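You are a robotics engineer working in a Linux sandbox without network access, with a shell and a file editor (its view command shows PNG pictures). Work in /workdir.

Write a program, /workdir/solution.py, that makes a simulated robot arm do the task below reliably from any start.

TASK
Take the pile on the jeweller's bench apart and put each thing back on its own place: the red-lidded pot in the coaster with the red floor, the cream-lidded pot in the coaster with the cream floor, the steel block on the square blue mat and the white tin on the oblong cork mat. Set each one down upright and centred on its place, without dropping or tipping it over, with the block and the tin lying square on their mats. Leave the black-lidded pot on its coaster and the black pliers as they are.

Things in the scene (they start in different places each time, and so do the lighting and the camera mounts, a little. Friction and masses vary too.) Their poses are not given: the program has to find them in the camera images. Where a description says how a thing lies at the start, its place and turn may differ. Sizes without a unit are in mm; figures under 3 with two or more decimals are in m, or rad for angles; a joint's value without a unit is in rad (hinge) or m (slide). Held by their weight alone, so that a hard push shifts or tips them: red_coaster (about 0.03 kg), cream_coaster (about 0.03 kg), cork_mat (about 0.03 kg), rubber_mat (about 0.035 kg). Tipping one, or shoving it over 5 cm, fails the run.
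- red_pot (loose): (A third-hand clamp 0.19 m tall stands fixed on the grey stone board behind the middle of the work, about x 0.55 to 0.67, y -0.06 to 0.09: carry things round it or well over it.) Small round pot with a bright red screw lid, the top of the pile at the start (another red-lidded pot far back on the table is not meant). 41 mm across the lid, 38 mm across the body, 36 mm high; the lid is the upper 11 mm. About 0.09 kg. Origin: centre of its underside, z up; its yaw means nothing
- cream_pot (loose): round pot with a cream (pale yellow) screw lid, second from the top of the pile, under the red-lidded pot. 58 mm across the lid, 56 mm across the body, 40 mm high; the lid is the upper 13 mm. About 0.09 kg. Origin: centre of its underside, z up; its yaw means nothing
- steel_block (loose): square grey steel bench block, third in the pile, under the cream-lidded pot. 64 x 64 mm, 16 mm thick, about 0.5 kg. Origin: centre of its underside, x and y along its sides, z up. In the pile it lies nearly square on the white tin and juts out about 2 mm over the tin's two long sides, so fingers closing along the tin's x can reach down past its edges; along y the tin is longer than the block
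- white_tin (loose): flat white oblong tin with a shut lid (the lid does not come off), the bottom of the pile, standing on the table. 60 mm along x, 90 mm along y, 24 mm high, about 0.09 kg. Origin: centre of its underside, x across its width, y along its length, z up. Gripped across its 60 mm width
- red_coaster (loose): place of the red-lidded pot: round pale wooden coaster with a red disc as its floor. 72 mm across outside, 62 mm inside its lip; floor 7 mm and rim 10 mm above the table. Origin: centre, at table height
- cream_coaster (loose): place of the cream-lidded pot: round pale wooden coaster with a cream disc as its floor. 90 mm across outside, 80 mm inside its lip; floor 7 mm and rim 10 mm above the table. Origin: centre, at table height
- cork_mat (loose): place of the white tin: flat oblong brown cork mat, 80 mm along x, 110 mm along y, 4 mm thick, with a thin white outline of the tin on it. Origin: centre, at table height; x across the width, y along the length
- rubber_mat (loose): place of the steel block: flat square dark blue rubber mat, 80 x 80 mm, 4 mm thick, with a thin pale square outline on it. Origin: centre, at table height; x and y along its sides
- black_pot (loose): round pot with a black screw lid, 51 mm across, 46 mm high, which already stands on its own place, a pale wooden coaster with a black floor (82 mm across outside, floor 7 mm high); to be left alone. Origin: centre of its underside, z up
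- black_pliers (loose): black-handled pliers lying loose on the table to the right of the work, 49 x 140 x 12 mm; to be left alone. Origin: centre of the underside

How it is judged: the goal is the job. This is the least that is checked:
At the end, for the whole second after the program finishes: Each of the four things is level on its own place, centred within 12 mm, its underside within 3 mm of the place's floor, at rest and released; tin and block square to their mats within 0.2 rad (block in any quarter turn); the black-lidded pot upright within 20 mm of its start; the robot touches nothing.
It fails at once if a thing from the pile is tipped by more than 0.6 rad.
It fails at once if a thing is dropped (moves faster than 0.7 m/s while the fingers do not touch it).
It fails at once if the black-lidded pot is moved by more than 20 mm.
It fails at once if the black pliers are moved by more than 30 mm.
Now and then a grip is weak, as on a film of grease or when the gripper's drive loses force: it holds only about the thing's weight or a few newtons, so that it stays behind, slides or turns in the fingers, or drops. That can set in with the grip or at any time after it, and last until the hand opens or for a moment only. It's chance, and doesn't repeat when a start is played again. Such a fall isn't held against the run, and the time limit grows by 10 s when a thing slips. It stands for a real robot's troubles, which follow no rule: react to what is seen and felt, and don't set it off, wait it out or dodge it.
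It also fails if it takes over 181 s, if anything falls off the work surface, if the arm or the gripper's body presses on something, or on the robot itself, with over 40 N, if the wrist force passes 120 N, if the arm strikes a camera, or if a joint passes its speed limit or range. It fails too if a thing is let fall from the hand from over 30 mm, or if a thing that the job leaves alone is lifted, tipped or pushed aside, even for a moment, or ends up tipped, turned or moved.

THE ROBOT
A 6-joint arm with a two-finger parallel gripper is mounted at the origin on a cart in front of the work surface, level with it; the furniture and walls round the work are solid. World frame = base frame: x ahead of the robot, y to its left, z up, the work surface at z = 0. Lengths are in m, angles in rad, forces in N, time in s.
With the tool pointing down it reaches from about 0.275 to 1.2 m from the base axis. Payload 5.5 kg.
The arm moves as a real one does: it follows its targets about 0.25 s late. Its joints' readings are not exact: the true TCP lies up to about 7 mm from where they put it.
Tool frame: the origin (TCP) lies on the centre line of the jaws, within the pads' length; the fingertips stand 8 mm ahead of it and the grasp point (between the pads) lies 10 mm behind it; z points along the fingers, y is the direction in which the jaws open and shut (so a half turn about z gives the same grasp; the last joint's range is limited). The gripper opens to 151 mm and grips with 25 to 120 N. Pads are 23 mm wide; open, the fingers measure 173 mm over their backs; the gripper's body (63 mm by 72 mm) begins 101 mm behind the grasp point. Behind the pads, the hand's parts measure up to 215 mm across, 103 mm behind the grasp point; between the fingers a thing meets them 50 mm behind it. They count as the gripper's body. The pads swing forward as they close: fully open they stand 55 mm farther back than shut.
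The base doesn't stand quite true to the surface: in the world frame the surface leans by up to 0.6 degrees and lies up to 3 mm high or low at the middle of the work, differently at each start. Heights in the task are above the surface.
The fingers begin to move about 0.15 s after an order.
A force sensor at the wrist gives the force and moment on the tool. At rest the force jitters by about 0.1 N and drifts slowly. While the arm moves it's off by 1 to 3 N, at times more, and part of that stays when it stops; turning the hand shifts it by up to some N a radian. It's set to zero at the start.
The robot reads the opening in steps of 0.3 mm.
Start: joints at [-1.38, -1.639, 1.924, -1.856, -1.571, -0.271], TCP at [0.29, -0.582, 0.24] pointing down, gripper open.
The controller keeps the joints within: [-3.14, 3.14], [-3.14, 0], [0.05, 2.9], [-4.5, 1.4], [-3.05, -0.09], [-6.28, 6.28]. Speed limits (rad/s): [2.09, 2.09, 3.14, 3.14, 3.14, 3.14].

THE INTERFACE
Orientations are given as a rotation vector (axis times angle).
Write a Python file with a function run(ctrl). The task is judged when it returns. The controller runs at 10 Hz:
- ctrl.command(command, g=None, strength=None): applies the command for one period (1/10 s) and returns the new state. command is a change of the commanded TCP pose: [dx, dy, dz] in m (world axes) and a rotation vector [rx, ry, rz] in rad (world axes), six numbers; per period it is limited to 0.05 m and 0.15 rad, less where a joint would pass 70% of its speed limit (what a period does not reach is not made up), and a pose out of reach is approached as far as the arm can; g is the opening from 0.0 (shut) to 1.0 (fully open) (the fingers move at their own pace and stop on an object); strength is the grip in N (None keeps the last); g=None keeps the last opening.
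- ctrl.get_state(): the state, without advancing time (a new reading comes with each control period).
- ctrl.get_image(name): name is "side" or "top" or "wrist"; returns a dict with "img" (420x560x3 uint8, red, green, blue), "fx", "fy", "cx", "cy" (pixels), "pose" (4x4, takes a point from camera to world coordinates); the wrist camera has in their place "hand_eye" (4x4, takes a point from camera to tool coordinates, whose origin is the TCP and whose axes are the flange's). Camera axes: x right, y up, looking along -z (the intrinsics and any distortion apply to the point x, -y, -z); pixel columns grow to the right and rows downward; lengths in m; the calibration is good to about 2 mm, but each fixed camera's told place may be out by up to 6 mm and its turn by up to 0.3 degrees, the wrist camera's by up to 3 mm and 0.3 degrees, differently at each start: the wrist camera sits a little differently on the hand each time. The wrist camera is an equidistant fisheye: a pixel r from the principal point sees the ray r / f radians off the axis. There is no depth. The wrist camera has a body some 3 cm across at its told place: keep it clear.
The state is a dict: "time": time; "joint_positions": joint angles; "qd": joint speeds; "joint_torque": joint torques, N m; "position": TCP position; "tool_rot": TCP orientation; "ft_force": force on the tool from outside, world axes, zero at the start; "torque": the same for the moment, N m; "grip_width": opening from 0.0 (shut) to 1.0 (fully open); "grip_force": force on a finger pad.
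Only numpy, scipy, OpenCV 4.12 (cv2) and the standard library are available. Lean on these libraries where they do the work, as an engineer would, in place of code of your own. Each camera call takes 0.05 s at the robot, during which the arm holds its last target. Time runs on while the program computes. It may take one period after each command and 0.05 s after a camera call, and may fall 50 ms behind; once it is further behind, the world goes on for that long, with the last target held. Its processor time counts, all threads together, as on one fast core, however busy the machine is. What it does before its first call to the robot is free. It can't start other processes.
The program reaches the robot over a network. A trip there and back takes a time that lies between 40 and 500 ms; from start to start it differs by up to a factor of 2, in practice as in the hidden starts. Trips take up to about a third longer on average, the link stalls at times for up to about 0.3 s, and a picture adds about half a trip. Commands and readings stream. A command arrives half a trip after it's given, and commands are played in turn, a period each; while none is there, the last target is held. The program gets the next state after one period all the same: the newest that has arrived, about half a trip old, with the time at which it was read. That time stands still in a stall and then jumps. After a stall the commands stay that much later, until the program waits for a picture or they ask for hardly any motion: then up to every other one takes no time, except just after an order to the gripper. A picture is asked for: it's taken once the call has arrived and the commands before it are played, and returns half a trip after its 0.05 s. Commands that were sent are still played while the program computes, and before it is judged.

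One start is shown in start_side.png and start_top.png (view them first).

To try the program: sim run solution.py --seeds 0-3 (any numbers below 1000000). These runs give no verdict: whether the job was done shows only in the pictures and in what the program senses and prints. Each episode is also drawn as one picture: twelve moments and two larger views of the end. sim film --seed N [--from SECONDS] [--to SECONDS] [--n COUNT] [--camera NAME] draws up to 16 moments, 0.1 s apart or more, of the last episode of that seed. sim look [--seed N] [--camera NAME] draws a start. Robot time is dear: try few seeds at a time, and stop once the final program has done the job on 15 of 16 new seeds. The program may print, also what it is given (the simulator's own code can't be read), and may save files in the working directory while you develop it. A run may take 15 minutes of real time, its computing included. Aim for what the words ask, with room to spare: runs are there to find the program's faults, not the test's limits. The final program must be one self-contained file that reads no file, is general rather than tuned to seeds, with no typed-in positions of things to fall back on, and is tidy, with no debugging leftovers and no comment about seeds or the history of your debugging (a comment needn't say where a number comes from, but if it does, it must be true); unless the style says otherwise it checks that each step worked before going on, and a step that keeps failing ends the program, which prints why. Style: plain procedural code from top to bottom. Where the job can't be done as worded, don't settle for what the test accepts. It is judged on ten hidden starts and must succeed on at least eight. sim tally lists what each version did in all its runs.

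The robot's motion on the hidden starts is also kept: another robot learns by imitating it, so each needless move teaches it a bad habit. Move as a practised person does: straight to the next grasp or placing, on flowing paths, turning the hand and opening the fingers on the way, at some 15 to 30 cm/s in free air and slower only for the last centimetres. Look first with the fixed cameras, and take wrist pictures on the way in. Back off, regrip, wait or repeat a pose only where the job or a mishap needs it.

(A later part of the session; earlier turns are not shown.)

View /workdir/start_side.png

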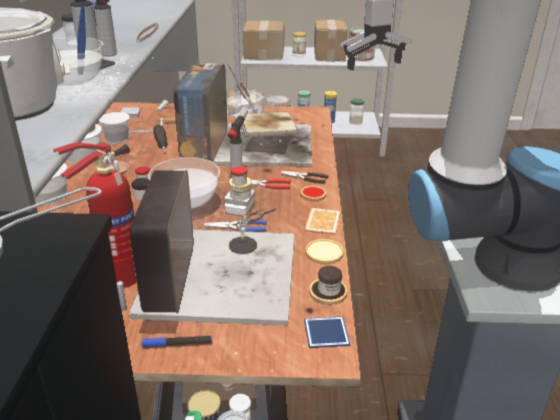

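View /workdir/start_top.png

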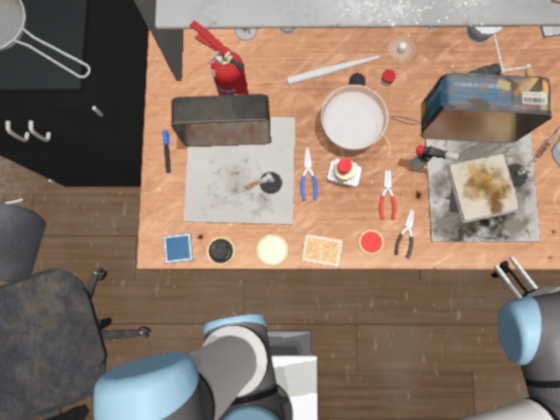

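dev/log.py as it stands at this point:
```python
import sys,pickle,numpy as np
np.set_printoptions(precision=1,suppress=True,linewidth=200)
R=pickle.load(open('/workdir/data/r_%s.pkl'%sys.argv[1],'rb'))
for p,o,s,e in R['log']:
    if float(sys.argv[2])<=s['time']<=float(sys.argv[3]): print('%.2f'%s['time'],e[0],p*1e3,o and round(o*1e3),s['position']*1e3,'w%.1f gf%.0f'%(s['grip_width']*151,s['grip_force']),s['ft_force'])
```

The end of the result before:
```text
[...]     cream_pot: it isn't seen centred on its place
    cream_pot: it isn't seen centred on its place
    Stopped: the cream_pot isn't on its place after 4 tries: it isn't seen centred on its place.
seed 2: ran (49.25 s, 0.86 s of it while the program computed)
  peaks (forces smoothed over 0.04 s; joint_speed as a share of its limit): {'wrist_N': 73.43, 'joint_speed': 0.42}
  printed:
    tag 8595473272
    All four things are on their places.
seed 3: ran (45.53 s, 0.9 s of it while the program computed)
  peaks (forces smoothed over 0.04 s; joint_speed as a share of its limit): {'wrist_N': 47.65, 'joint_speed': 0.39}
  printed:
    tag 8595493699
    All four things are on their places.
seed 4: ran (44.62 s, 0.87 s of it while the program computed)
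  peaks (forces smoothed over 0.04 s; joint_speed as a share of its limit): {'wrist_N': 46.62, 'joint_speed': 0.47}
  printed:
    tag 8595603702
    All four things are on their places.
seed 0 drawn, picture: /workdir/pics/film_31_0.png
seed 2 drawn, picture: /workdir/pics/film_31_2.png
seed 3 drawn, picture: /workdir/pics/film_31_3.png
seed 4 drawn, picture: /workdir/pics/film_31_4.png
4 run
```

```bash
cd /workdir; for t in 8595473272 8595493699 8595603702 8595513831; do python3 dev/show.py $t; done
```

View /workdir/pics/p.png

```text
  3.5 approach  red_pot       (array([-4.2, -5.8,  2.2,  0. ]), array([ 455.8, -323.3,   82.2,    0. ])) 0.89 0.85
  8.9 aim       red_pot       (array([ 2. , -1.7,  2.2,  0. ]), array([468.9, 234.5,  42.5,   0. ])) 0.54 0.95
  8.9 aim       red_coaster   (array([-5.6,  0.2, -0.1,  0. ]), array([469.4, 297.7,  -0.1,   0. ])) 0.51 0.79
 11.4 set_down  red_pot       (array([3.5, 0.9, 0.2, 0. ]), array([472.9, 298.6,  14.8,   0. ])) 0.79 0.69
 15.2 approach  cream_pot     (array([-1.2,  0.3, -4.7,  0. ]), array([ 454.7, -323. ,   37.5,    0. ])) 0.77 0.89
 19.8 aim       cream_pot     (array([ 0.3, -1.8,  0.4,  0. ]), array([452.9, -95.6,  42.4,   0. ])) 0.60 0.92
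 19.8 aim       cream_coaster (array([-6. , -6. ,  0.5,  0. ]), array([446.5, -38.5,   0.5,   0. ])) 0.43 0.80
 23.7 set_down  cream_pot     (array([ 0.7, -0.6, -0.2,  0. ]), array([447.3, -39. ,   6. ,   0. ])) 0.70 0.90
 26.4 approach  steel_block   (array([  0.3,   3.8,   1.9, -24.3]), array([ 455. , -319.2,   23.4,  135.7])) 0.75 0.88
 30.6 aim       steel_block   (array([ 1.6, -1.2, -2.8,  2. ]), array([ 598.3, -285.6,   36.9, 1408.3])) 0.62 1.00
 30.6 aim       rubber_mat    (array([-10.2,  -7.8,   0.1, -28.8]), array([ 647.3, -277.8,    0.1, -188.8])) 0.71 1.00
 35.0 set_down  steel_block   (array([-0.5,  0.3, -0.8,  0.5]), array([ 646.8, -277.4,    4. , 1382.5])) 0.83 0.89
 38.7 approach  white_tin     (array([ 5.2, -5.4,  0.8, 10.5]), array([ 458.7, -321.6,    0.3,  170.5])) 0.86 0.99
 43.5 aim       white_tin     (array([ 1.4, -0.2, -0.3,  2.3]), array([452.4,  33.1,  67.7,  82.5])) 0.59 0.98
 43.5 aim       cork_mat      (array([-4.2, -5. ,  1.1, -6.7]), array([445.8,  90. ,   1.1,  73.3])) 0.64 1.00
 46.6 set_down  white_tin     (array([ 0.9, -0.5, -0.6,  2.2]), array([446.7,  89.5,   5.9,  75.6])) 0.74 0.97
[(0.0, 'approach'), (3.5, 'grasp'), (5.4, 'carry'), (8.3, 'aim'), (8.9, 'set_down'), (11.4, 'approach'), (15.2, 'grasp'), (17.3, 'carry'), (19.0, 'aim'), (19.8, 'set_down'), (23.7, 'approach'), (26.4, 'grasp'), (28.1, 'carry'), (30.0, 'aim'), (30.6, 'set_down'), (35.0, 'approach'), (38.7, 'grasp'), (40.5, 'carry'), (42.8, 'aim'), (43.5, 'set_down')]
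red_pot touch-goal 7.8 mm peak 74 N
cream_pot touch-goal -1.3 mm peak 19 N
steel_block touch-goal 0.7 mm peak 25 N
white_tin touch-goal 1.4 mm peak 26 N
  3.8 approach  red_pot       (array([ 0.4, -0.2, -1.2,  0. ]), array([ 622.9, -247.7,   78.8,    0. ])) 0.90 0.97
  8.7 aim       red_pot       (array([ 1.4, -1.1, -1.7,  0. ]), array([448.9, 117.3,  38.5,   0. ])) 0.54 1.00
  8.7 aim       red_coaster   (array([ 1.5,  4.7, -0.3,  0. ]), array([446.5, 184.7,  -0.3,   0. ])) 0.63 0.71
 12.0 set_down  red_pot       (array([ 0.4,  0. , -0.3,  0. ]), array([447. , 184.8,   6.8,   0. ])) 0.78 0.92
 15.4 approach  cream_pot     (array([-0.5,  6. ,  2.7,  0. ]), array([ 622.4, -241.7,   41.4,    0. ])) 0.72 0.87
 19.4 aim       cream_pot     (array([ 0.7, -2.7, -0.7,  0. ]), array([ 496.8, -298.1,   39.8,   -0.1])) 0.52 0.79
 19.4 aim       cream_coaster (array([ 0.5,  1.1, -4.2,  0. ]), array([ 440.5, -318.9,   -4.2,    0. ])) 0.41 0.81
 22.1 set_down  cream_pot     (array([ 0.5, -0.6,  0.4,  0. ]), array([ 441. , -319.5,    5.3,   -0.1])) 0.64 0.76
 24.7 approach  steel_block   (array([  5.7,  -3.7,   1.6, -48.1]), array([  628.1,  -245.4,    27.1, -1488.1])) 0.72 0.77
 29.0 aim       steel_block   (array([-0.5, -1.4, -2.7, -0.2]), array([  436.7,   -50. ,    71.8, -1730.2])) 0.50 0.79
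 29.0 aim       rubber_mat    (array([ 0.5,  3.5, -1.5, 30.1]), array([ 438. ,  -44. ,   -1.5, -129.9])) 0.39 1.00
 32.5 set_down  steel_block   (array([ 6.9, -0.4,  1. , -2.8]), array([  444.8,   -44.4,     2.8, -1703.6])) 0.72 0.52
 35.1 approach  white_tin     (array([ -2.5,   2.8,  -0.1, -29. ]), array([  631.7,  -244.1,     3. , -1469. ])) 0.79 0.85
 40.0 aim       white_tin     (array([ 0.8,  0.1, -1.3, -0.4]), array([ 505.8, -203.8,   38.8,  236.2])) 0.52 0.72
 40.0 aim       cork_mat      (array([-0.8,  2.9, -1.8, 36.7]), array([ 446.7, -182.1,   -1.8,  276.7])) 0.61 1.00
 43.0 set_down  white_tin     (array([ 0.4, -0.1,  0.3, -2.8]), array([ 447.1, -182.3,    4.1,  273.9])) 0.68 0.78
[(0.0, 'approach'), (3.8, 'grasp'), (5.6, 'carry'), (8.1, 'aim'), (8.7, 'set_down'), (12.0, 'approach'), (15.4, 'grasp'), (17.5, 'carry'), (18.8, 'aim'), (19.4, 'set_down'), (22.1, 'approach'), (24.7, 'grasp'), (26.5, 'carry'), (28.4, 'aim'), (29.0, 'set_down'), (32.5, 'approach'), (35.1, 'grasp'), (36.9, 'carry'), (39.4, 'aim'), (40.0, 'set_down')]
red_pot touch-goal 0.4 mm peak 17 N
cream_pot touch-goal 2.0 mm peak 16 N
steel_block touch-goal -0.7 mm peak 46 N
white_tin touch-goal 1.6 mm peak 17 N
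  3.4 approach  red_pot       (array([ 7.5, -5.3,  0.5,  0. ]), array([ 455. , -315.3,   80.5,    0. ])) 0.91 0.90
  7.3 aim       red_pot       (array([-1.2,  0.2, -1.1,  0. ]), array([ 543. , -268.3,   49.1,    0. ])) 0.54 0.95
  7.3 aim       red_coaster   (array([ 7.3, -2.3,  2. ,  0. ]), array([ 607.3, -242.3,    2. ,    0. ])) 0.76 0.86
 11.9 set_down  red_pot       (array([ 0.4, -0.6,  0. ,  0. ]), array([ 607.7, -242.9,    5.5,    0. ])) 0.77 0.78
 14.3 approach  cream_pot     (array([ 1.7, -0.9,  2.3,  0. ]), array([ 456.8, -316.3,   42.8,    0. ])) 0.82 0.89
 18.6 aim       cream_pot     (array([ 0.2, -1.2, -0.1,  0. ]), array([ 445.7, -102.9,   40.3,    0.1])) 0.60 0.90
 18.6 aim       cream_coaster (array([ 7.2, -6.8,  4.1,  0. ]), array([449.7, -46.8,   4.1,   0. ])) 0.48 0.87
 22.8 set_down  cream_pot     (array([ 0.8, -0.5,  0.3,  0. ]), array([450.6, -47.3,   8.8,   0.1])) 0.71 0.83
 25.5 approach  steel_block   (array([-1.1, -0.5,  2.7, 34.8]), array([ 455.6, -316.8,   29.5, -205.2])) 0.81 0.98
 29.1 aim       steel_block   (array([ 1.2, -0.2, -0.8,  7.5]), array([ 468.4, -235.8,   50.4,   85.4])) 0.60 0.99
 29.1 aim       rubber_mat    (array([ 10.1,  -5.7,   2.3, -11.9]), array([ 487.6, -180.7,    2.3,   68.1])) 0.76 1.00
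 32.0 set_down  steel_block   (array([-0.1, -0.5, -1.2, -6. ]), array([ 487.5, -181.2,    6.6,   62.1])) 0.79 1.00
 34.1 approach  white_tin     (array([ 1. ,  0.1, -0.7, 17.7]), array([ 456.7, -313.7,    4.8, -222.3])) 0.87 0.99
 38.8 aim       white_tin     (array([ 0.9, -0.3, -0.5,  5.5]), array([453.6,  42.2,  42.1, -74.9])) 0.58 0.94
 38.8 aim       cork_mat      (array([ 5.5, -7.9,  2.2,  2.1]), array([458. ,  97.1,   2.2, -77.9])) 0.57 1.00
 42.0 set_down  white_tin     (array([ 0.9, -0.2, -0.3, -4.7]), array([458.9,  96.8,   7. , -82.6])) 0.76 0.95
[(0.0, 'approach'), (3.4, 'grasp'), (5.4, 'carry'), (6.7, 'aim'), (7.3, 'set_down'), (11.9, 'approach'), (14.3, 'grasp'), (16.3, 'carry'), (17.9, 'aim'), (18.6, 'set_down'), (22.8, 'approach'), (25.5, 'grasp'), (27.3, 'carry'), (28.4, 'aim'), (29.1, 'set_down'), (32.0, 'approach'), (34.1, 'grasp'), (36.0, 'carry'), (38.2, 'aim'), (38.8, 'set_down')]
red_pot touch-goal -3.6 mm peak 15 N
cream_pot touch-goal -2.6 mm peak 19 N
steel_block touch-goal 1.6 mm peak 45 N
white_tin touch-goal 1.1 mm peak 32 N
  4.2 approach  red_pot       (array([-4.1,  1. ,  2.9,  0. ]), array([435.9, -31.5,  82.9,   0. ])) 0.92 1.00
  8.3 aim       red_pot       (array([-1. , -1. , -1.1,  0. ]), array([ 449.6, -264. ,   39.5,   -0.1])) 0.53 1.00
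  8.3 aim       red_coaster   (array([-6. , -1. ,  3.8,  0. ]), array([ 449. , -326. ,    3.8,    0. ])) 0.78 0.89
 12.1 set_down  red_pot       (array([ 0.6, -0.6,  0.2,  0. ]), array([ 449.6, -326.6,    9.6,   -0.1])) 0.76 0.86
 14.7 approach  cream_pot     (array([ 0.2, -2.7,  4.8,  0. ]), array([436. , -34.2,  47.7,   0. ])) 0.76 0.76
 18.6 aim       cream_pot     (array([ 3.3, -4.9,  3.8,  0. ]), array([ 489.4, -191.6,   44.4,   -0. ])) 0.57 0.83
 18.6 aim       cream_coaster (array([-3.9, -0.5,  4.5,  0. ]), array([ 518.6, -238. ,    4.5,    0. ])) 0.63 0.98
 20.5 set_down  cream_pot     (array([ 2.2, -2.5, -0.1,  0. ]), array([ 520.8, -240.4,   23. ,   -0. ])) 0.70 0.58
 22.9 approach  cream_pot     (array([-3.1,  1. ,  0.6,  0. ]), array([ 517.7, -239.4,   23.5,   -0. ])) 0.74 0.66
 27.4 aim       cream_pot     (array([ 2.6, -2.2, -1.1,  0. ]), array([ 520.1, -240.6,   42.4,   -0. ])) 0.59 0.81
 27.4 aim       cream_coaster (array([ 4.8, -5.9,  0.2,  0. ]), array([ 523.4, -243.9,    4.6,    0. ])) 0.34 0.88
 29.4 set_down  cream_pot     (array([ 1.6, -2.2,  0. ,  0. ]), array([ 525. , -246.1,   21.9,   -0. ])) 0.69 0.63
 32.0 approach  cream_pot     (array([-0.6,  4.6,  0.1,  0. ]), array([ 524.3, -241.4,   22. ,   -0. ])) 0.75 0.59
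 35.9 aim       cream_pot     (array([ 4.3, -1.2,  2.5,  0. ]), array([ 527.7, -243.1,   46.4,   -0.1])) 0.57 0.69
 35.9 aim       cream_coaster (array([ 3.9, -5. ,  0. ,  0. ]), array([ 527.3, -248.9,    4.7,    0. ])) 0.35 0.85
 37.6 set_down  cream_pot     (array([ 1. , -1.9,  0.3,  0. ]), array([ 528.2, -250.8,   24. ,   -0.1])) 0.68 0.56
 39.6 approach  cream_pot     (array([0.8, 3.4, 4.5, 0. ]), array([ 529. , -247.5,   28.5,   -0.1])) 0.73 0.61
 43.4 aim       cream_pot     (array([ 5.2, -2.3,  1.3,  0. ]), array([ 533. , -249.8,   45.5,   -0.1])) 0.59 0.72
 43.4 aim       cream_coaster (array([ 3.5, -2.8, -0.2,  0. ]), array([ 530.8, -251.8,    4.5,    0. ])) 0.32 0.85
 45.2 set_down  cream_pot     (array([-0.1, -1.9,  0.5,  0. ]), array([ 530.7, -253.6,   29.8,   -0.1])) 0.65 0.65
[(0.0, 'approach'), (4.2, 'grasp'), (6.0, 'carry'), (7.7, 'aim'), (8.3, 'set_down'), (12.1, 'approach'), (14.7, 'grasp'), (16.6, 'carry'), (18.0, 'aim'), (18.6, 'set_down'), (20.5, 'approach'), (22.9, 'grasp'), (26.0, 'carry'), (26.8, 'aim'), (27.4, 'set_down'), (29.4, 'approach'), (32.0, 'grasp'), (34.5, 'carry'), (35.3, 'aim'), (35.9, 'set_down'), (37.6, 'approach'), (39.6, 'grasp'), (42.0, 'carry'), (42.8, 'aim'), (43.4, 'set_down')]
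red_pot touch-goal -1.4 mm peak 16 N
cream_pot touch-goal 11.6 mm peak 85 N
cream_pot touch-goal 10.3 mm peak 75 N
cream_pot touch-goal 12.0 mm peak 78 N
cream_pot touch-goal 17.8 mm peak 87 N
```

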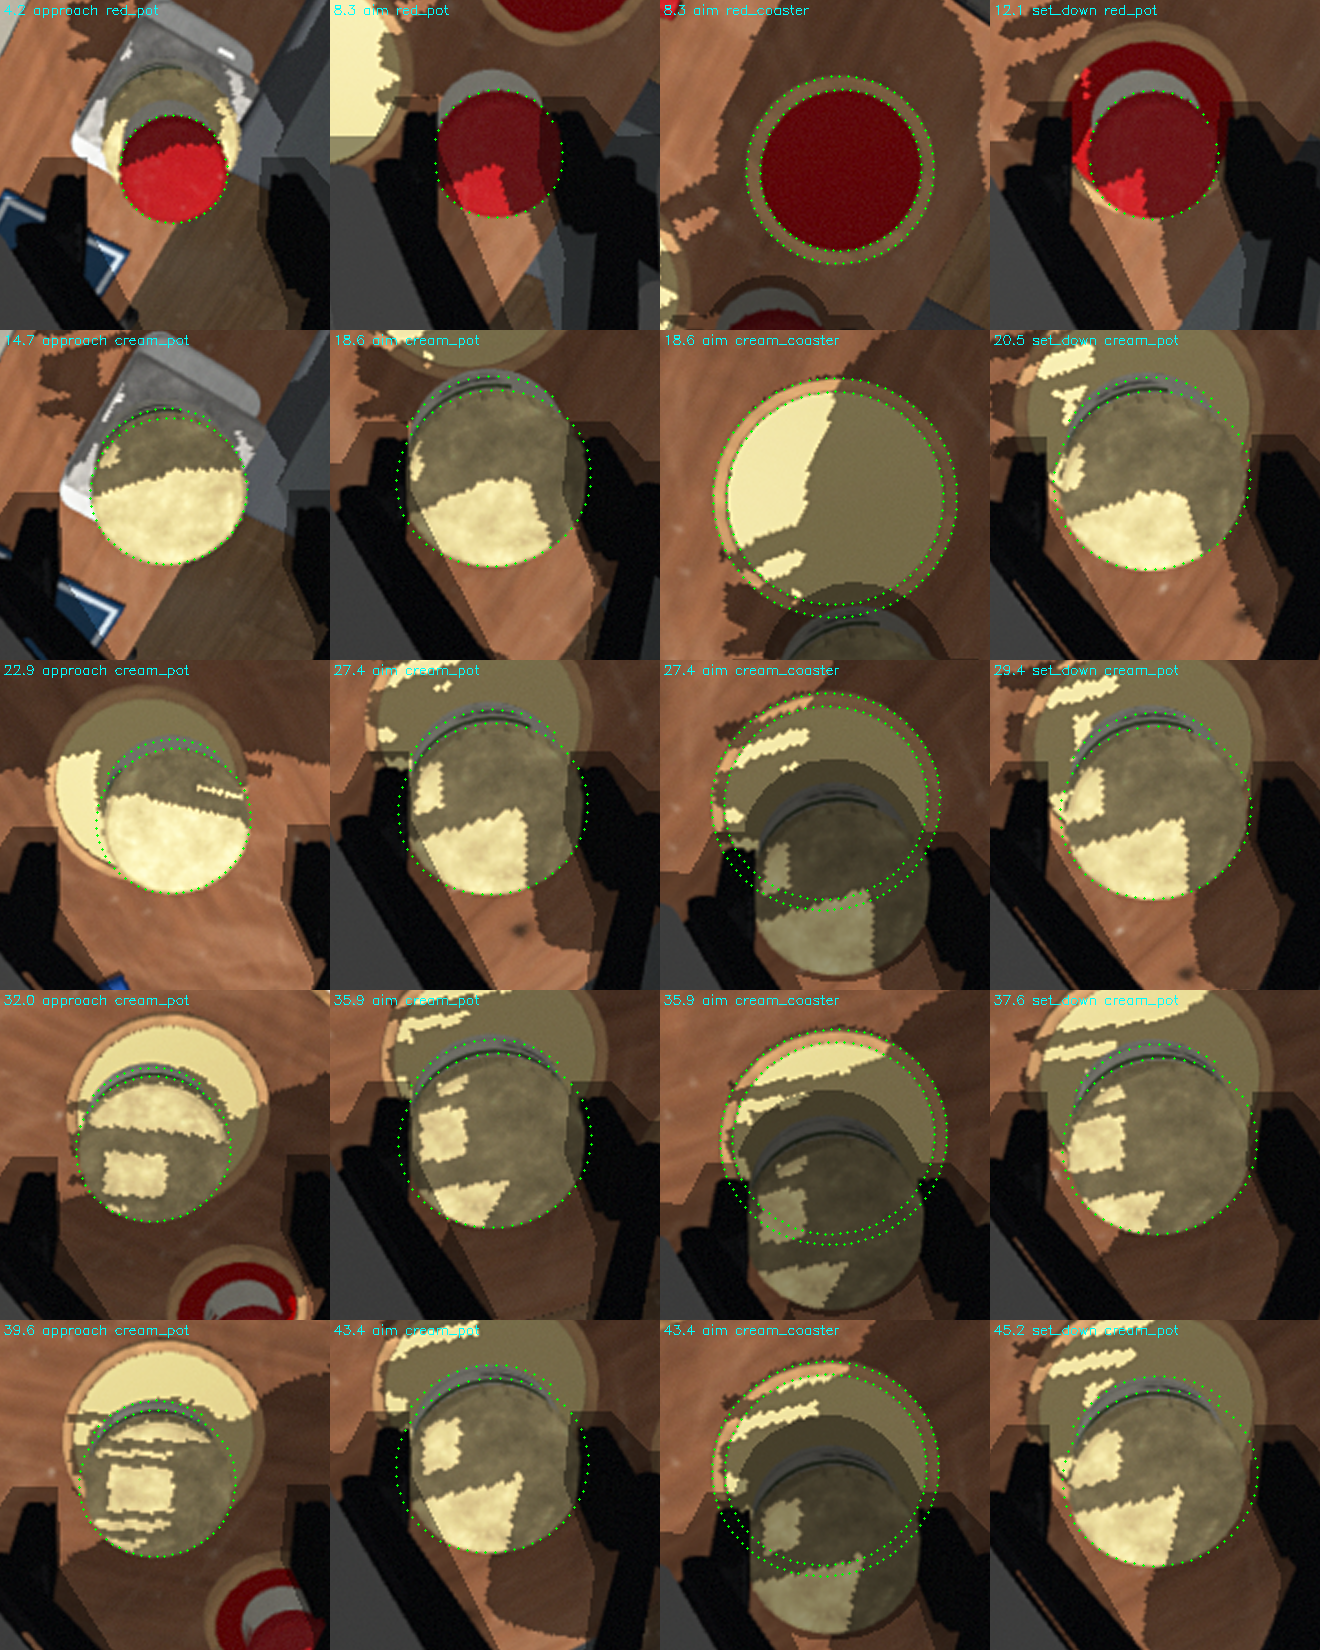

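```bash
cd /workdir; python3 dev/log.py 8595513831 15.5 21 | cut -c1-150; sim film --seed 0 --from 15.5 --to 22 --n 16 --camera wrist
```

```text
15.53 grasp [  436.    -34.2    83.8 -1109.1] 78 [436.1 -32.7 111. ] w77.9 gf0 [-0.5 -0.2  0. ]
15.62 grasp [  436.    -34.2    76.5 -1109.1] 78 [436.1 -33.2 106.4] w77.9 gf0 [ 1.3 -0.1  0.9]
15.73 grasp [  436.    -34.2    71.1 -1109.1] 78 [436.2 -33.7  98.7] w77.9 gf0 [1.2 0.4 0.6]
15.83 grasp [  436.    -34.2    67.8 -1109.1] 78 [436.2 -34.   91.4] w77.9 gf0 [0.1 0.4 0.1]
15.93 grasp [  436.    -34.2    66.4 -1109.1] 78 [436.2 -34.1  84.9] w77.9 gf0 [ 0.4  0.7 -1.1]
16.02 grasp [  436.    -34.2    66.1 -1109.1] 78 [436.1 -34.2  78.5] w77.9 gf0 [ 0.1 -0.5 -0.1]
16.12 grasp [  436.    -34.2    66.1 -1109.1] 0.0 [436.1 -34.2  73.5] w77.9 gf0 [-0.   0.2 -0.6]
16.23 grasp [  436.    -34.2    66.1 -1109.1] 0.0 [436.  -34.2  69.9] w77.9 gf0 [-0.1  0.  -0.4]
16.32 grasp [  436.    -34.2    66.1 -1109.1] 0.0 [436.  -34.2  68.1] w77.9 gf0 [-0.2  0.1  0.1]
16.40 grasp [  436.    -34.2    66.1 -1109.1] 0.0 [436.  -34.2  67.3] w71.5 gf0 [-0.8 -0.2 -0.1]
16.53 grasp [  436.    -34.2    66.1 -1109.1] 0.0 [436.4 -34.4  67. ] w56.4 gf30 [-2.1  1.1  9. ]
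16.62 grasp [  436.    -34.2    66.1 -1109.1] 0.0 [436.6 -34.5  66.9] w56.4 gf30 [-2.7  1.5 12.4]
16.73 carry [  436.    -34.2    66.6 -1109.1] None [436.4 -34.4  66.6] w56.2 gf33 [0.7 0.3 3.1]
16.82 carry [  436.1   -34.5    68.7 -1109.1] None [436.2 -34.3  66.3] w57.0 gf13 [0.4 0.2 1. ]
16.93 carry [  436.5   -36.7    72.7 -1109.1] None [436.2 -34.3  66.3] w57.0 gf12 [0.4 0.  0.3]
17.02 carry [  437.8   -43.     78.1 -1109.1] None [436.  -34.2  66.4] w57.0 gf12 [-0.1  0.2 -1.4]
17.13 carry [  440.4   -55.2    83.3 -1109.1] None [436.  -34.5  67.6] w57.0 gf12 [-0.2  0.5 -0.7]
17.21 carry [  444.2   -73.6    86.3 -1109.1] None [436.1 -35.4  69.4] w57.0 gf12 [-0.2  0.5 -1.9]
17.33 carry [  449.2   -96.4    86.1 -1109.1] None [437.2 -39.9  73.9] w56.2 gf32 [-0.2  0.8 -2. ]
17.43 carry [  455.8  -120.8    82.5 -1109.1] None [438.9 -47.8  78.2] w56.2 gf32 [-0.9  0.7 -2.3]
17.53 carry [  463.9  -143.9    76.6 -1109.1] None [441.9 -60.5  81.8] w56.2 gf32 [ 0.   2.1 -3.2]
17.62 carry [  472.3  -163.     70.1 -1109.1] None [445.7 -76.1  83.6] w56.2 gf32 [-0.1  2.5 -2.1]
17.72 carry [  479.7  -176.7    64.5 -1109.1] None [450.5 -94.6  83.4] w56.2 gf32 [-2.5  1.5 -0.8]
17.82 carry [  484.8  -184.6    61.1 -1109.1] None [ 456.9 -116.    80.9] w56.2 gf32 [ 0.  -0.5 -0.8]
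17.93 carry [  487.1  -187.9    59.6 -1109.1] None [ 465.3 -139.9   75.9] w56.2 gf32 [-0.5  0.7 -0.1]
18.02 carry [  487.6  -188.7    59.2 -1109.1] None [ 471.8 -155.9   71.3] w56.2 gf32 [-1.  -0.7 -1.9]
18.13 aim [  487.6  -188.7    59.2 -1109.1] None [ 478.2 -170.1   66.4] w56.2 gf32 [-1.  -0.7 -1.9]
18.23 aim [  487.6  -188.7    59.2 -1109.1] None [ 482.1 -178.1   63.4] w56.2 gf32 [-0.6 -1.8 -1.7]
18.32 aim [  487.6  -188.7    59.2 -1109.1] None [ 484.6 -183.    61.4] w56.2 gf32 [ 0.2 -0.4 -1.3]
18.72 set_down [  488.1  -189.4    59.1 -1109.1] None [ 487.4 -188.3   59.3] w56.2 gf32 [-0.2  0.2 -1. ]
18.82 set_down [  490.2  -192.7    58.3 -1109.1] None [ 487.5 -188.5   59.2] w56.2 gf32 [-0.3  0.5 -1.1]
18.93 set_down [  494.6  -199.7    56.5 -1109.1] None [ 487.6 -188.7   59.1] w56.2 gf32 [-0.1  0.2 -1.1]
19.01 set_down [  500.9  -209.7    53.3 -1109.1] None [ 488.  -189.3   59. ] w56.2 gf32 [-0.5 -0.  -1.5]
19.12 set_down [  507.4  -220.     48.5 -1109.1] None [ 489.8 -192.1   58.4] w56.2 gf32 [-0.8 -0.  -0.7]
19.23 set_down [  512.4  -227.9    43.  -1109.1] None [ 492.6 -196.5   57.2] w56.2 gf32 [-1.1  1.2 -0.2]
19.32 set_down [  515.   -232.     37.7 -1109.1] None [ 496.5 -202.6   55.3] w56.2 gf32 [-1.  -0.  -1.3]
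19.42 set_down [  515.8  -233.3    33.7 -1109.1] None [ 501.7 -210.7   52.1] w56.2 gf32 [-0.2  0.4 -1.4]
19.52 set_down [  515.9  -233.4    31.1 -1109.1] None [ 506.7 -218.6   47.8] w56.2 gf32 [ 0.2 -0.3 -0.4]
19.62 set_down [  515.9  -233.4    29.9 -1109.1] None [ 510.6 -224.9   43.1] w56.2 gf32 [ 0.5  0.3 -1.4]
19.73 set_down [  515.9  -233.4    29.5 -1109.1] None [ 513.3 -229.3   38.4] w56.2 gf34 [-7.3  6.4 26.6]
19.82 set_down [  515.9  -233.4    38.4 -1109.1] 70 [ 516.  -232.5   36.7] w56.2 gf37 [-10.3   9.6  57.3]
19.92 set_down [  515.9  -233.4    38.4 -1109.1] 70 [ 518.2 -234.8   36.3] w56.2 gf39 [-14.7  14.3  84.4]
20.02 set_down [  515.9  -233.4    38.4 -1109.1] None [ 518.8 -235.5   35.8] w56.2 gf37 [-2.8  5.2 48.1]
20.11 set_down [  515.9  -233.4    38.4 -1109.1] None [ 516.5 -233.8   35. ] w66.5 gf0 [-0.3  0.2 -1. ]
20.22 set_down [  515.9  -233.4    38.4 -1109.1] None [ 515.9 -233.3   36.2] w70.4 gf0 [-0.5  0.   0.2]
20.60 approach [  515.9  -233.4    38.9 -1109.1] None [ 515.9 -233.4   38.3] w70.4 gf0 [ 0.3 -0.1 -0.2]
20.68 approach [  515.9  -233.4    41.2 -1109.1] None [ 515.9 -233.4   38.4] w70.4 gf0 [ 0.3 -0.2 -0.3]
20.79 approach [  515.9  -233.4    46.4 -1109.1] None [ 515.9 -233.4   38.5] w70.4 gf0 [ 0.2 -0.2 -0.3]
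20.90 approach [  515.9  -233.4    54.7 -1112.6] None [ 515.8 -233.4   39.1] w70.4 gf0 [ 0.  -0.1 -0.8]
21.00 approach [  516.   -233.5    64.6 -1129.1] None [ 515.8 -233.4   40.7] w70.4 gf0 [-0.5 -0.1 -0.5]
picture: /workdir/pics/part_1_0.png
```

View /workdir/pics/part_1_0.png

```bash
cd /workdir; python3 dev/log.py 8595473272 4.5 12 | cut -c1-150; python3 dev/show.py 8595473272 >/dev/null
```

View /workdir/pics/p.png

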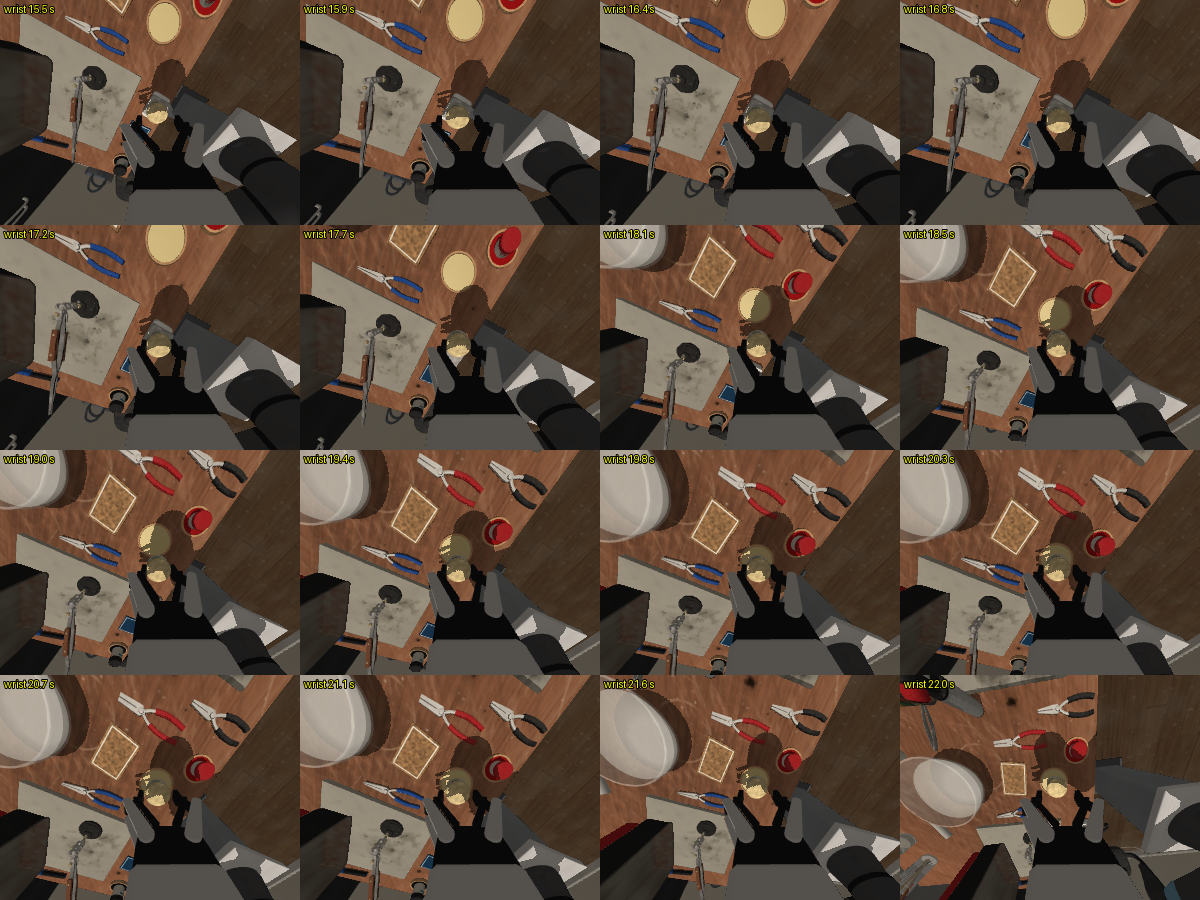

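```text
4.57 grasp [ 455.8 -323.3  101.7 -323.6] 61 [ 456.3 -322.9  122.7] w60.9 gf0 [0.8 0.5 0.1]
4.67 grasp [ 455.8 -323.3  101.4 -323.6] 61 [ 456.1 -323.1  115.9] w60.9 gf0 [ 0.4 -0.   0.7]
4.74 grasp [ 455.8 -323.3  101.4 -323.6] 0.0 [ 455.9 -323.2  111.6] w60.9 gf0 [ 0.7 -0.3  0.3]
4.85 grasp [ 455.8 -323.3  101.4 -323.6] 0.0 [ 455.9 -323.2  107. ] w60.9 gf0 [ 0.4  0.3 -0.5]
4.97 grasp [ 455.8 -323.3  101.4 -323.6] 0.0 [ 455.8 -323.2  104. ] w60.9 gf0 [-0.2 -0.4 -0.1]
5.07 grasp [ 455.8 -323.3  101.4 -323.6] 0.0 [ 455.8 -323.2  102.7] w57.3 gf0 [ 0.  -0.2 -0.5]
5.17 grasp [ 455.8 -323.3  101.4 -323.6] 0.0 [ 455.8 -323.3  102. ] w41.3 gf1 [-0.4  0.1  1.7]
5.27 grasp [ 455.8 -323.3  101.4 -323.6] 0.0 [ 456.1 -323.6  102.2] w38.0 gf30 [-1.6  1.7  9.4]
5.37 grasp [ 455.8 -323.3  101.4 -323.6] 0.0 [ 456.2 -323.7  102.2] w38.0 gf30 [-1.7  1.8 10.1]
5.47 carry [ 455.8 -323.3  101.9 -323.6] None [ 456.2 -323.8  102.2] w38.0 gf30 [-1.7  1.8 10.8]
5.57 carry [ 455.8 -322.9  104.  -323.6] None [ 456.2 -323.8  102.2] w38.0 gf30 [-1.7  1.8 10.9]
5.67 carry [ 455.9 -320.8  108.  -323.6] None [ 456.2 -323.8  102.2] w38.0 gf31 [-1.7  1.7 10.8]
5.77 carry [ 455.9 -314.6  113.4 -323.6] None [ 456.2 -323.7  102.2] w38.0 gf30 [-0.4 -0.2  6.2]
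5.85 carry [ 456.  -302.4  118.4 -323.6] None [ 456.  -323.3  102.4] w38.0 gf30 [-0.3 -0.5 -0.9]
5.97 carry [ 456.2 -283.9  121.3 -323.6] None [ 455.8 -322.3  104. ] w38.0 gf30 [-0.6 -0.1 -1. ]
6.06 carry [ 456.4 -260.6  121.6 -323.6] None [ 455.8 -320.2  106.9] w38.0 gf30 [-0.5 -0.9 -0.4]
6.17 carry [ 456.6 -234.9  119.7 -323.6] None [ 455.9 -314.2  111.3] w38.0 gf30 [-0.  -1.2 -0.6]
6.26 carry [ 456.8 -208.6  116.8 -323.6] None [ 456.1 -304.9  115.1] w38.0 gf30 [ 0.  -2.9 -0.6]
6.37 carry [ 457.  -182.3  113.5 -323.6] None [ 456.6 -288.5  118.4] w38.0 gf30 [-0.2  0.8 -0.8]
6.46 carry [ 457.2 -156.   110.2 -323.6] None [ 456.9 -270.4  119.6] w38.0 gf30 [ 0.3 -0.1 -0. ]
6.54 carry [ 457.4 -129.7  106.8 -323.6] None [ 457.4 -251.8  119.4] w38.0 gf30 [ 2.  -1.2 -0.7]
6.67 carry [ 457.7 -103.4  103.5 -323.6] None [ 457.9 -221.2  117.4] w38.0 gf30 [-1.1 -1.4 -2.3]
6.75 carry [ 457.9  -77.1  100.1 -323.6] None [ 458.2 -200.   115.3] w38.0 gf30 [ 1.9  0.5 -1. ]
6.87 carry [ 458.1  -50.8   96.8 -323.6] None [ 458.6 -169.7  111.8] w38.0 gf30 [1.  0.1 0.6]
6.97 carry [ 458.3  -24.5   93.4 -323.6] None [ 458.9 -143.6  108.7] w38.0 gf30 [ 0.4 -0.5 -0.8]
7.06 carry [ 458.5    1.8   90.1 -323.6] None [ 459.1 -119.6  105.6] w38.0 gf30 [ 0.2 -0.  -1.1]
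7.17 carry [ 458.7   28.1   86.7 -323.6] None [459.4 -91.3 102. ] w38.0 gf30 [ 1.2  0.1 -0.4]
7.26 carry [ 459.    54.4   83.4 -323.6] None [459.7 -67.2  98.9] w38.0 gf30 [-0. -1.  0.]
7.37 carry [ 459.2   80.7   80.  -323.6] None [459.9 -38.8  95.3] w38.0 gf30 [-0.8  0.2 -0.6]
7.47 carry [ 459.4  107.    76.7 -323.6] None [460.2 -12.6  91.9] w38.0 gf30 [ 0.7 -0.7 -0.8]
7.56 carry [ 459.8  133.3   73.3 -323.6] None [460.4  11.4  88.8] w38.0 gf30 [ 1.3 -0.2 -0.3]
7.66 carry [ 460.7  159.5   70.  -323.6] None [460.6  37.6  85.5] w38.0 gf30 [ 1.5 -0.8 -0.5]
7.76 carry [ 462.1  184.8   66.8 -323.6] None [460.8  63.8  82.2] w38.0 gf30 [-1.9  0.2 -1.9]
7.87 carry [ 463.9  206.7   64.  -323.6] None [461.1  92.2  78.6] w38.0 gf30 [-1.9 -0.7 -0.9]
7.96 carry [ 465.6  223.    61.9 -323.6] None [461.5 116.1  75.6] w38.0 gf30 [-1.1 -0.3 -0.4]
8.07 carry [ 466.7  232.8   60.6 -323.6] None [462.3 144.1  72.1] w38.0 gf30 [-1.2  0.7  0.8]
8.16 carry [ 467.3  237.    60.1 -323.6] None [463.3 166.8  69.2] w38.0 gf30 [ 0.1 -0.7 -0.2]
8.27 carry [ 467.4  238.    59.9 -323.6] None [464.5 190.7  66.2] w38.0 gf30 [-0.6  0.7 -1.7]
8.32 aim [ 467.4  238.    59.9 -323.6] None [465.1 201.7  64.7] w38.0 gf30 [-0.1  0.7 -1.1]
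8.43 aim [ 467.4  238.    59.9 -323.6] None [466.1 217.6  62.6] w38.0 gf30 [ 1.  -0.  -1.7]
8.57 aim [ 467.4  238.    59.9 -323.6] None [466.8 229.3  61.1] w38.0 gf30 [ 0.2  0.1 -1.6]
9.05 set_down [ 467.4  238.9   59.8 -323.6] None [467.3 237.7  59.9] w38.0 gf30 [ 0.4 -0.4 -1. ]
9.12 set_down [ 467.4  242.7   59.3 -323.6] None [467.3 237.8  59.9] w38.0 gf30 [ 0.4 -0.4 -1.1]
9.25 set_down [ 467.5  251.3   58.  -323.6] None [467.3 238.   59.9] w38.0 gf30 [ 0.4 -0.4 -1.1]
9.34 set_down [ 467.5  264.    55.6 -323.6] None [467.3 238.3  59.8] w38.0 gf30 [ 0.4 -0.4 -0.8]
9.45 set_down [ 467.6  277.8   51.6 -323.6] None [467.3 240.   59.6] w38.0 gf30 [ 0.3 -0.9 -0.7]
9.55 set_down [ 467.7  289.2   46.5 -323.6] None [467.4 244.1  59. ] w38.0 gf30 [ 0.4 -1.1 -1.2]
9.62 set_down [ 467.7  295.9   40.7 -323.6] None [467.5 248.5  58.3] w38.0 gf30 [-0.3 -1.2 -1.1]
9.75 set_down [ 467.7  298.4   35.4 -323.6] None [467.7 261.1  55.6] w38.0 gf30 [ 0.7 -1.1 -1.1]
9.85 set_down [ 467.7  298.9   31.3 -323.6] None [467.9 271.9  52.4] w38.0 gf30 [ 0.3  0.7 -1.4]
9.95 set_down [ 467.7  298.9   28.8 -323.6] None [467.8 280.5  49.3] w38.0 gf30 [-0.1 -0.5 -1. ]
10.03 set_down [ 467.7  298.9   27.6 -323.6] None [467.8 286.3  46.3] w38.0 gf30 [-0.4  1.  -0.1]
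10.13 set_down [ 467.7  298.9   27.2 -323.6] None [467.8 291.7  41.9] w38.0 gf30 [ 0.3 -0.6 -1. ]
10.24 set_down [ 467.7  298.9   27.1 -323.6] None [467.8 295.4  37.2] w38.0 gf30 [-0.4 -0.9 -0.8]
10.33 set_down [ 467.7  298.9   26.8 -323.6] None [467.7 297.   33.7] w38.0 gf30 [ 0.4 -0.2 -1.4]
10.44 set_down [ 467.7  298.9   26.5 -323.6] None [469.5 298.4  32.4] w38.0 gf35 [-8.8 -5.3 46.3]
10.53 set_down [ 467.7  298.9   32.4 -323.6] 52 [470.9 299.1  32.1] w38.0 gf37 [-12.9  -6.7  63.5]
10.63 set_down [ 467.7  298.9   32.4 -323.6] 52 [471.8 299.5  31.9] w38.0 gf38 [-14.8  -7.7  73.4]
10.74 set_down [ 467.7  298.9   32.4 -323.6] None [472.1 299.6  31.4] w38.0 gf38 [-10.4  -7.3  68. ]
10.84 set_down [ 467.7  298.9   32.4 -323.6] None [472.1 299.7  31.2] w38.0 gf36 [-4.8 -5.7 54.7]
10.93 set_down [ 467.7  298.9   32.4 -323.6] None [470.4 299.4  30.8] w43.0 gf0 [-0.4 -0.7 -0.4]
11.50 approach [ 467.7  298.9   32.9 -323.6] None [467.7 298.9  32.3] w52.0 gf0 [ 0.  -0.4  0.2]
11.59 approach [ 467.7  298.9   35.1 -323.6] None [467.7 298.9  32.3] w52.0 gf0 [ 0.1 -0.3  0.2]
11.69 approach [ 467.7  298.7   40.2 -323.5] None [467.7 298.9  32.4] w52.0 gf0 [ 0.1 -0.4  0.2]
11.78 approach [ 467.6  296.8   48.1 -322.7] None [467.7 298.9  32.6] w52.0 gf0 [ 0.3 -0.3  0.3]
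11.89 approach [ 467.2  291.    57.1 -320.2] None [467.7 298.9  33.3] w52.0 gf0 [ 0.2 -0.5 -0.1]
12.00 approach [ 466.5  279.2   65.3 -315.3] None [467.7 298.7  35.8] w52.0 gf0 [ 0.2 -0.3  0.2]
```

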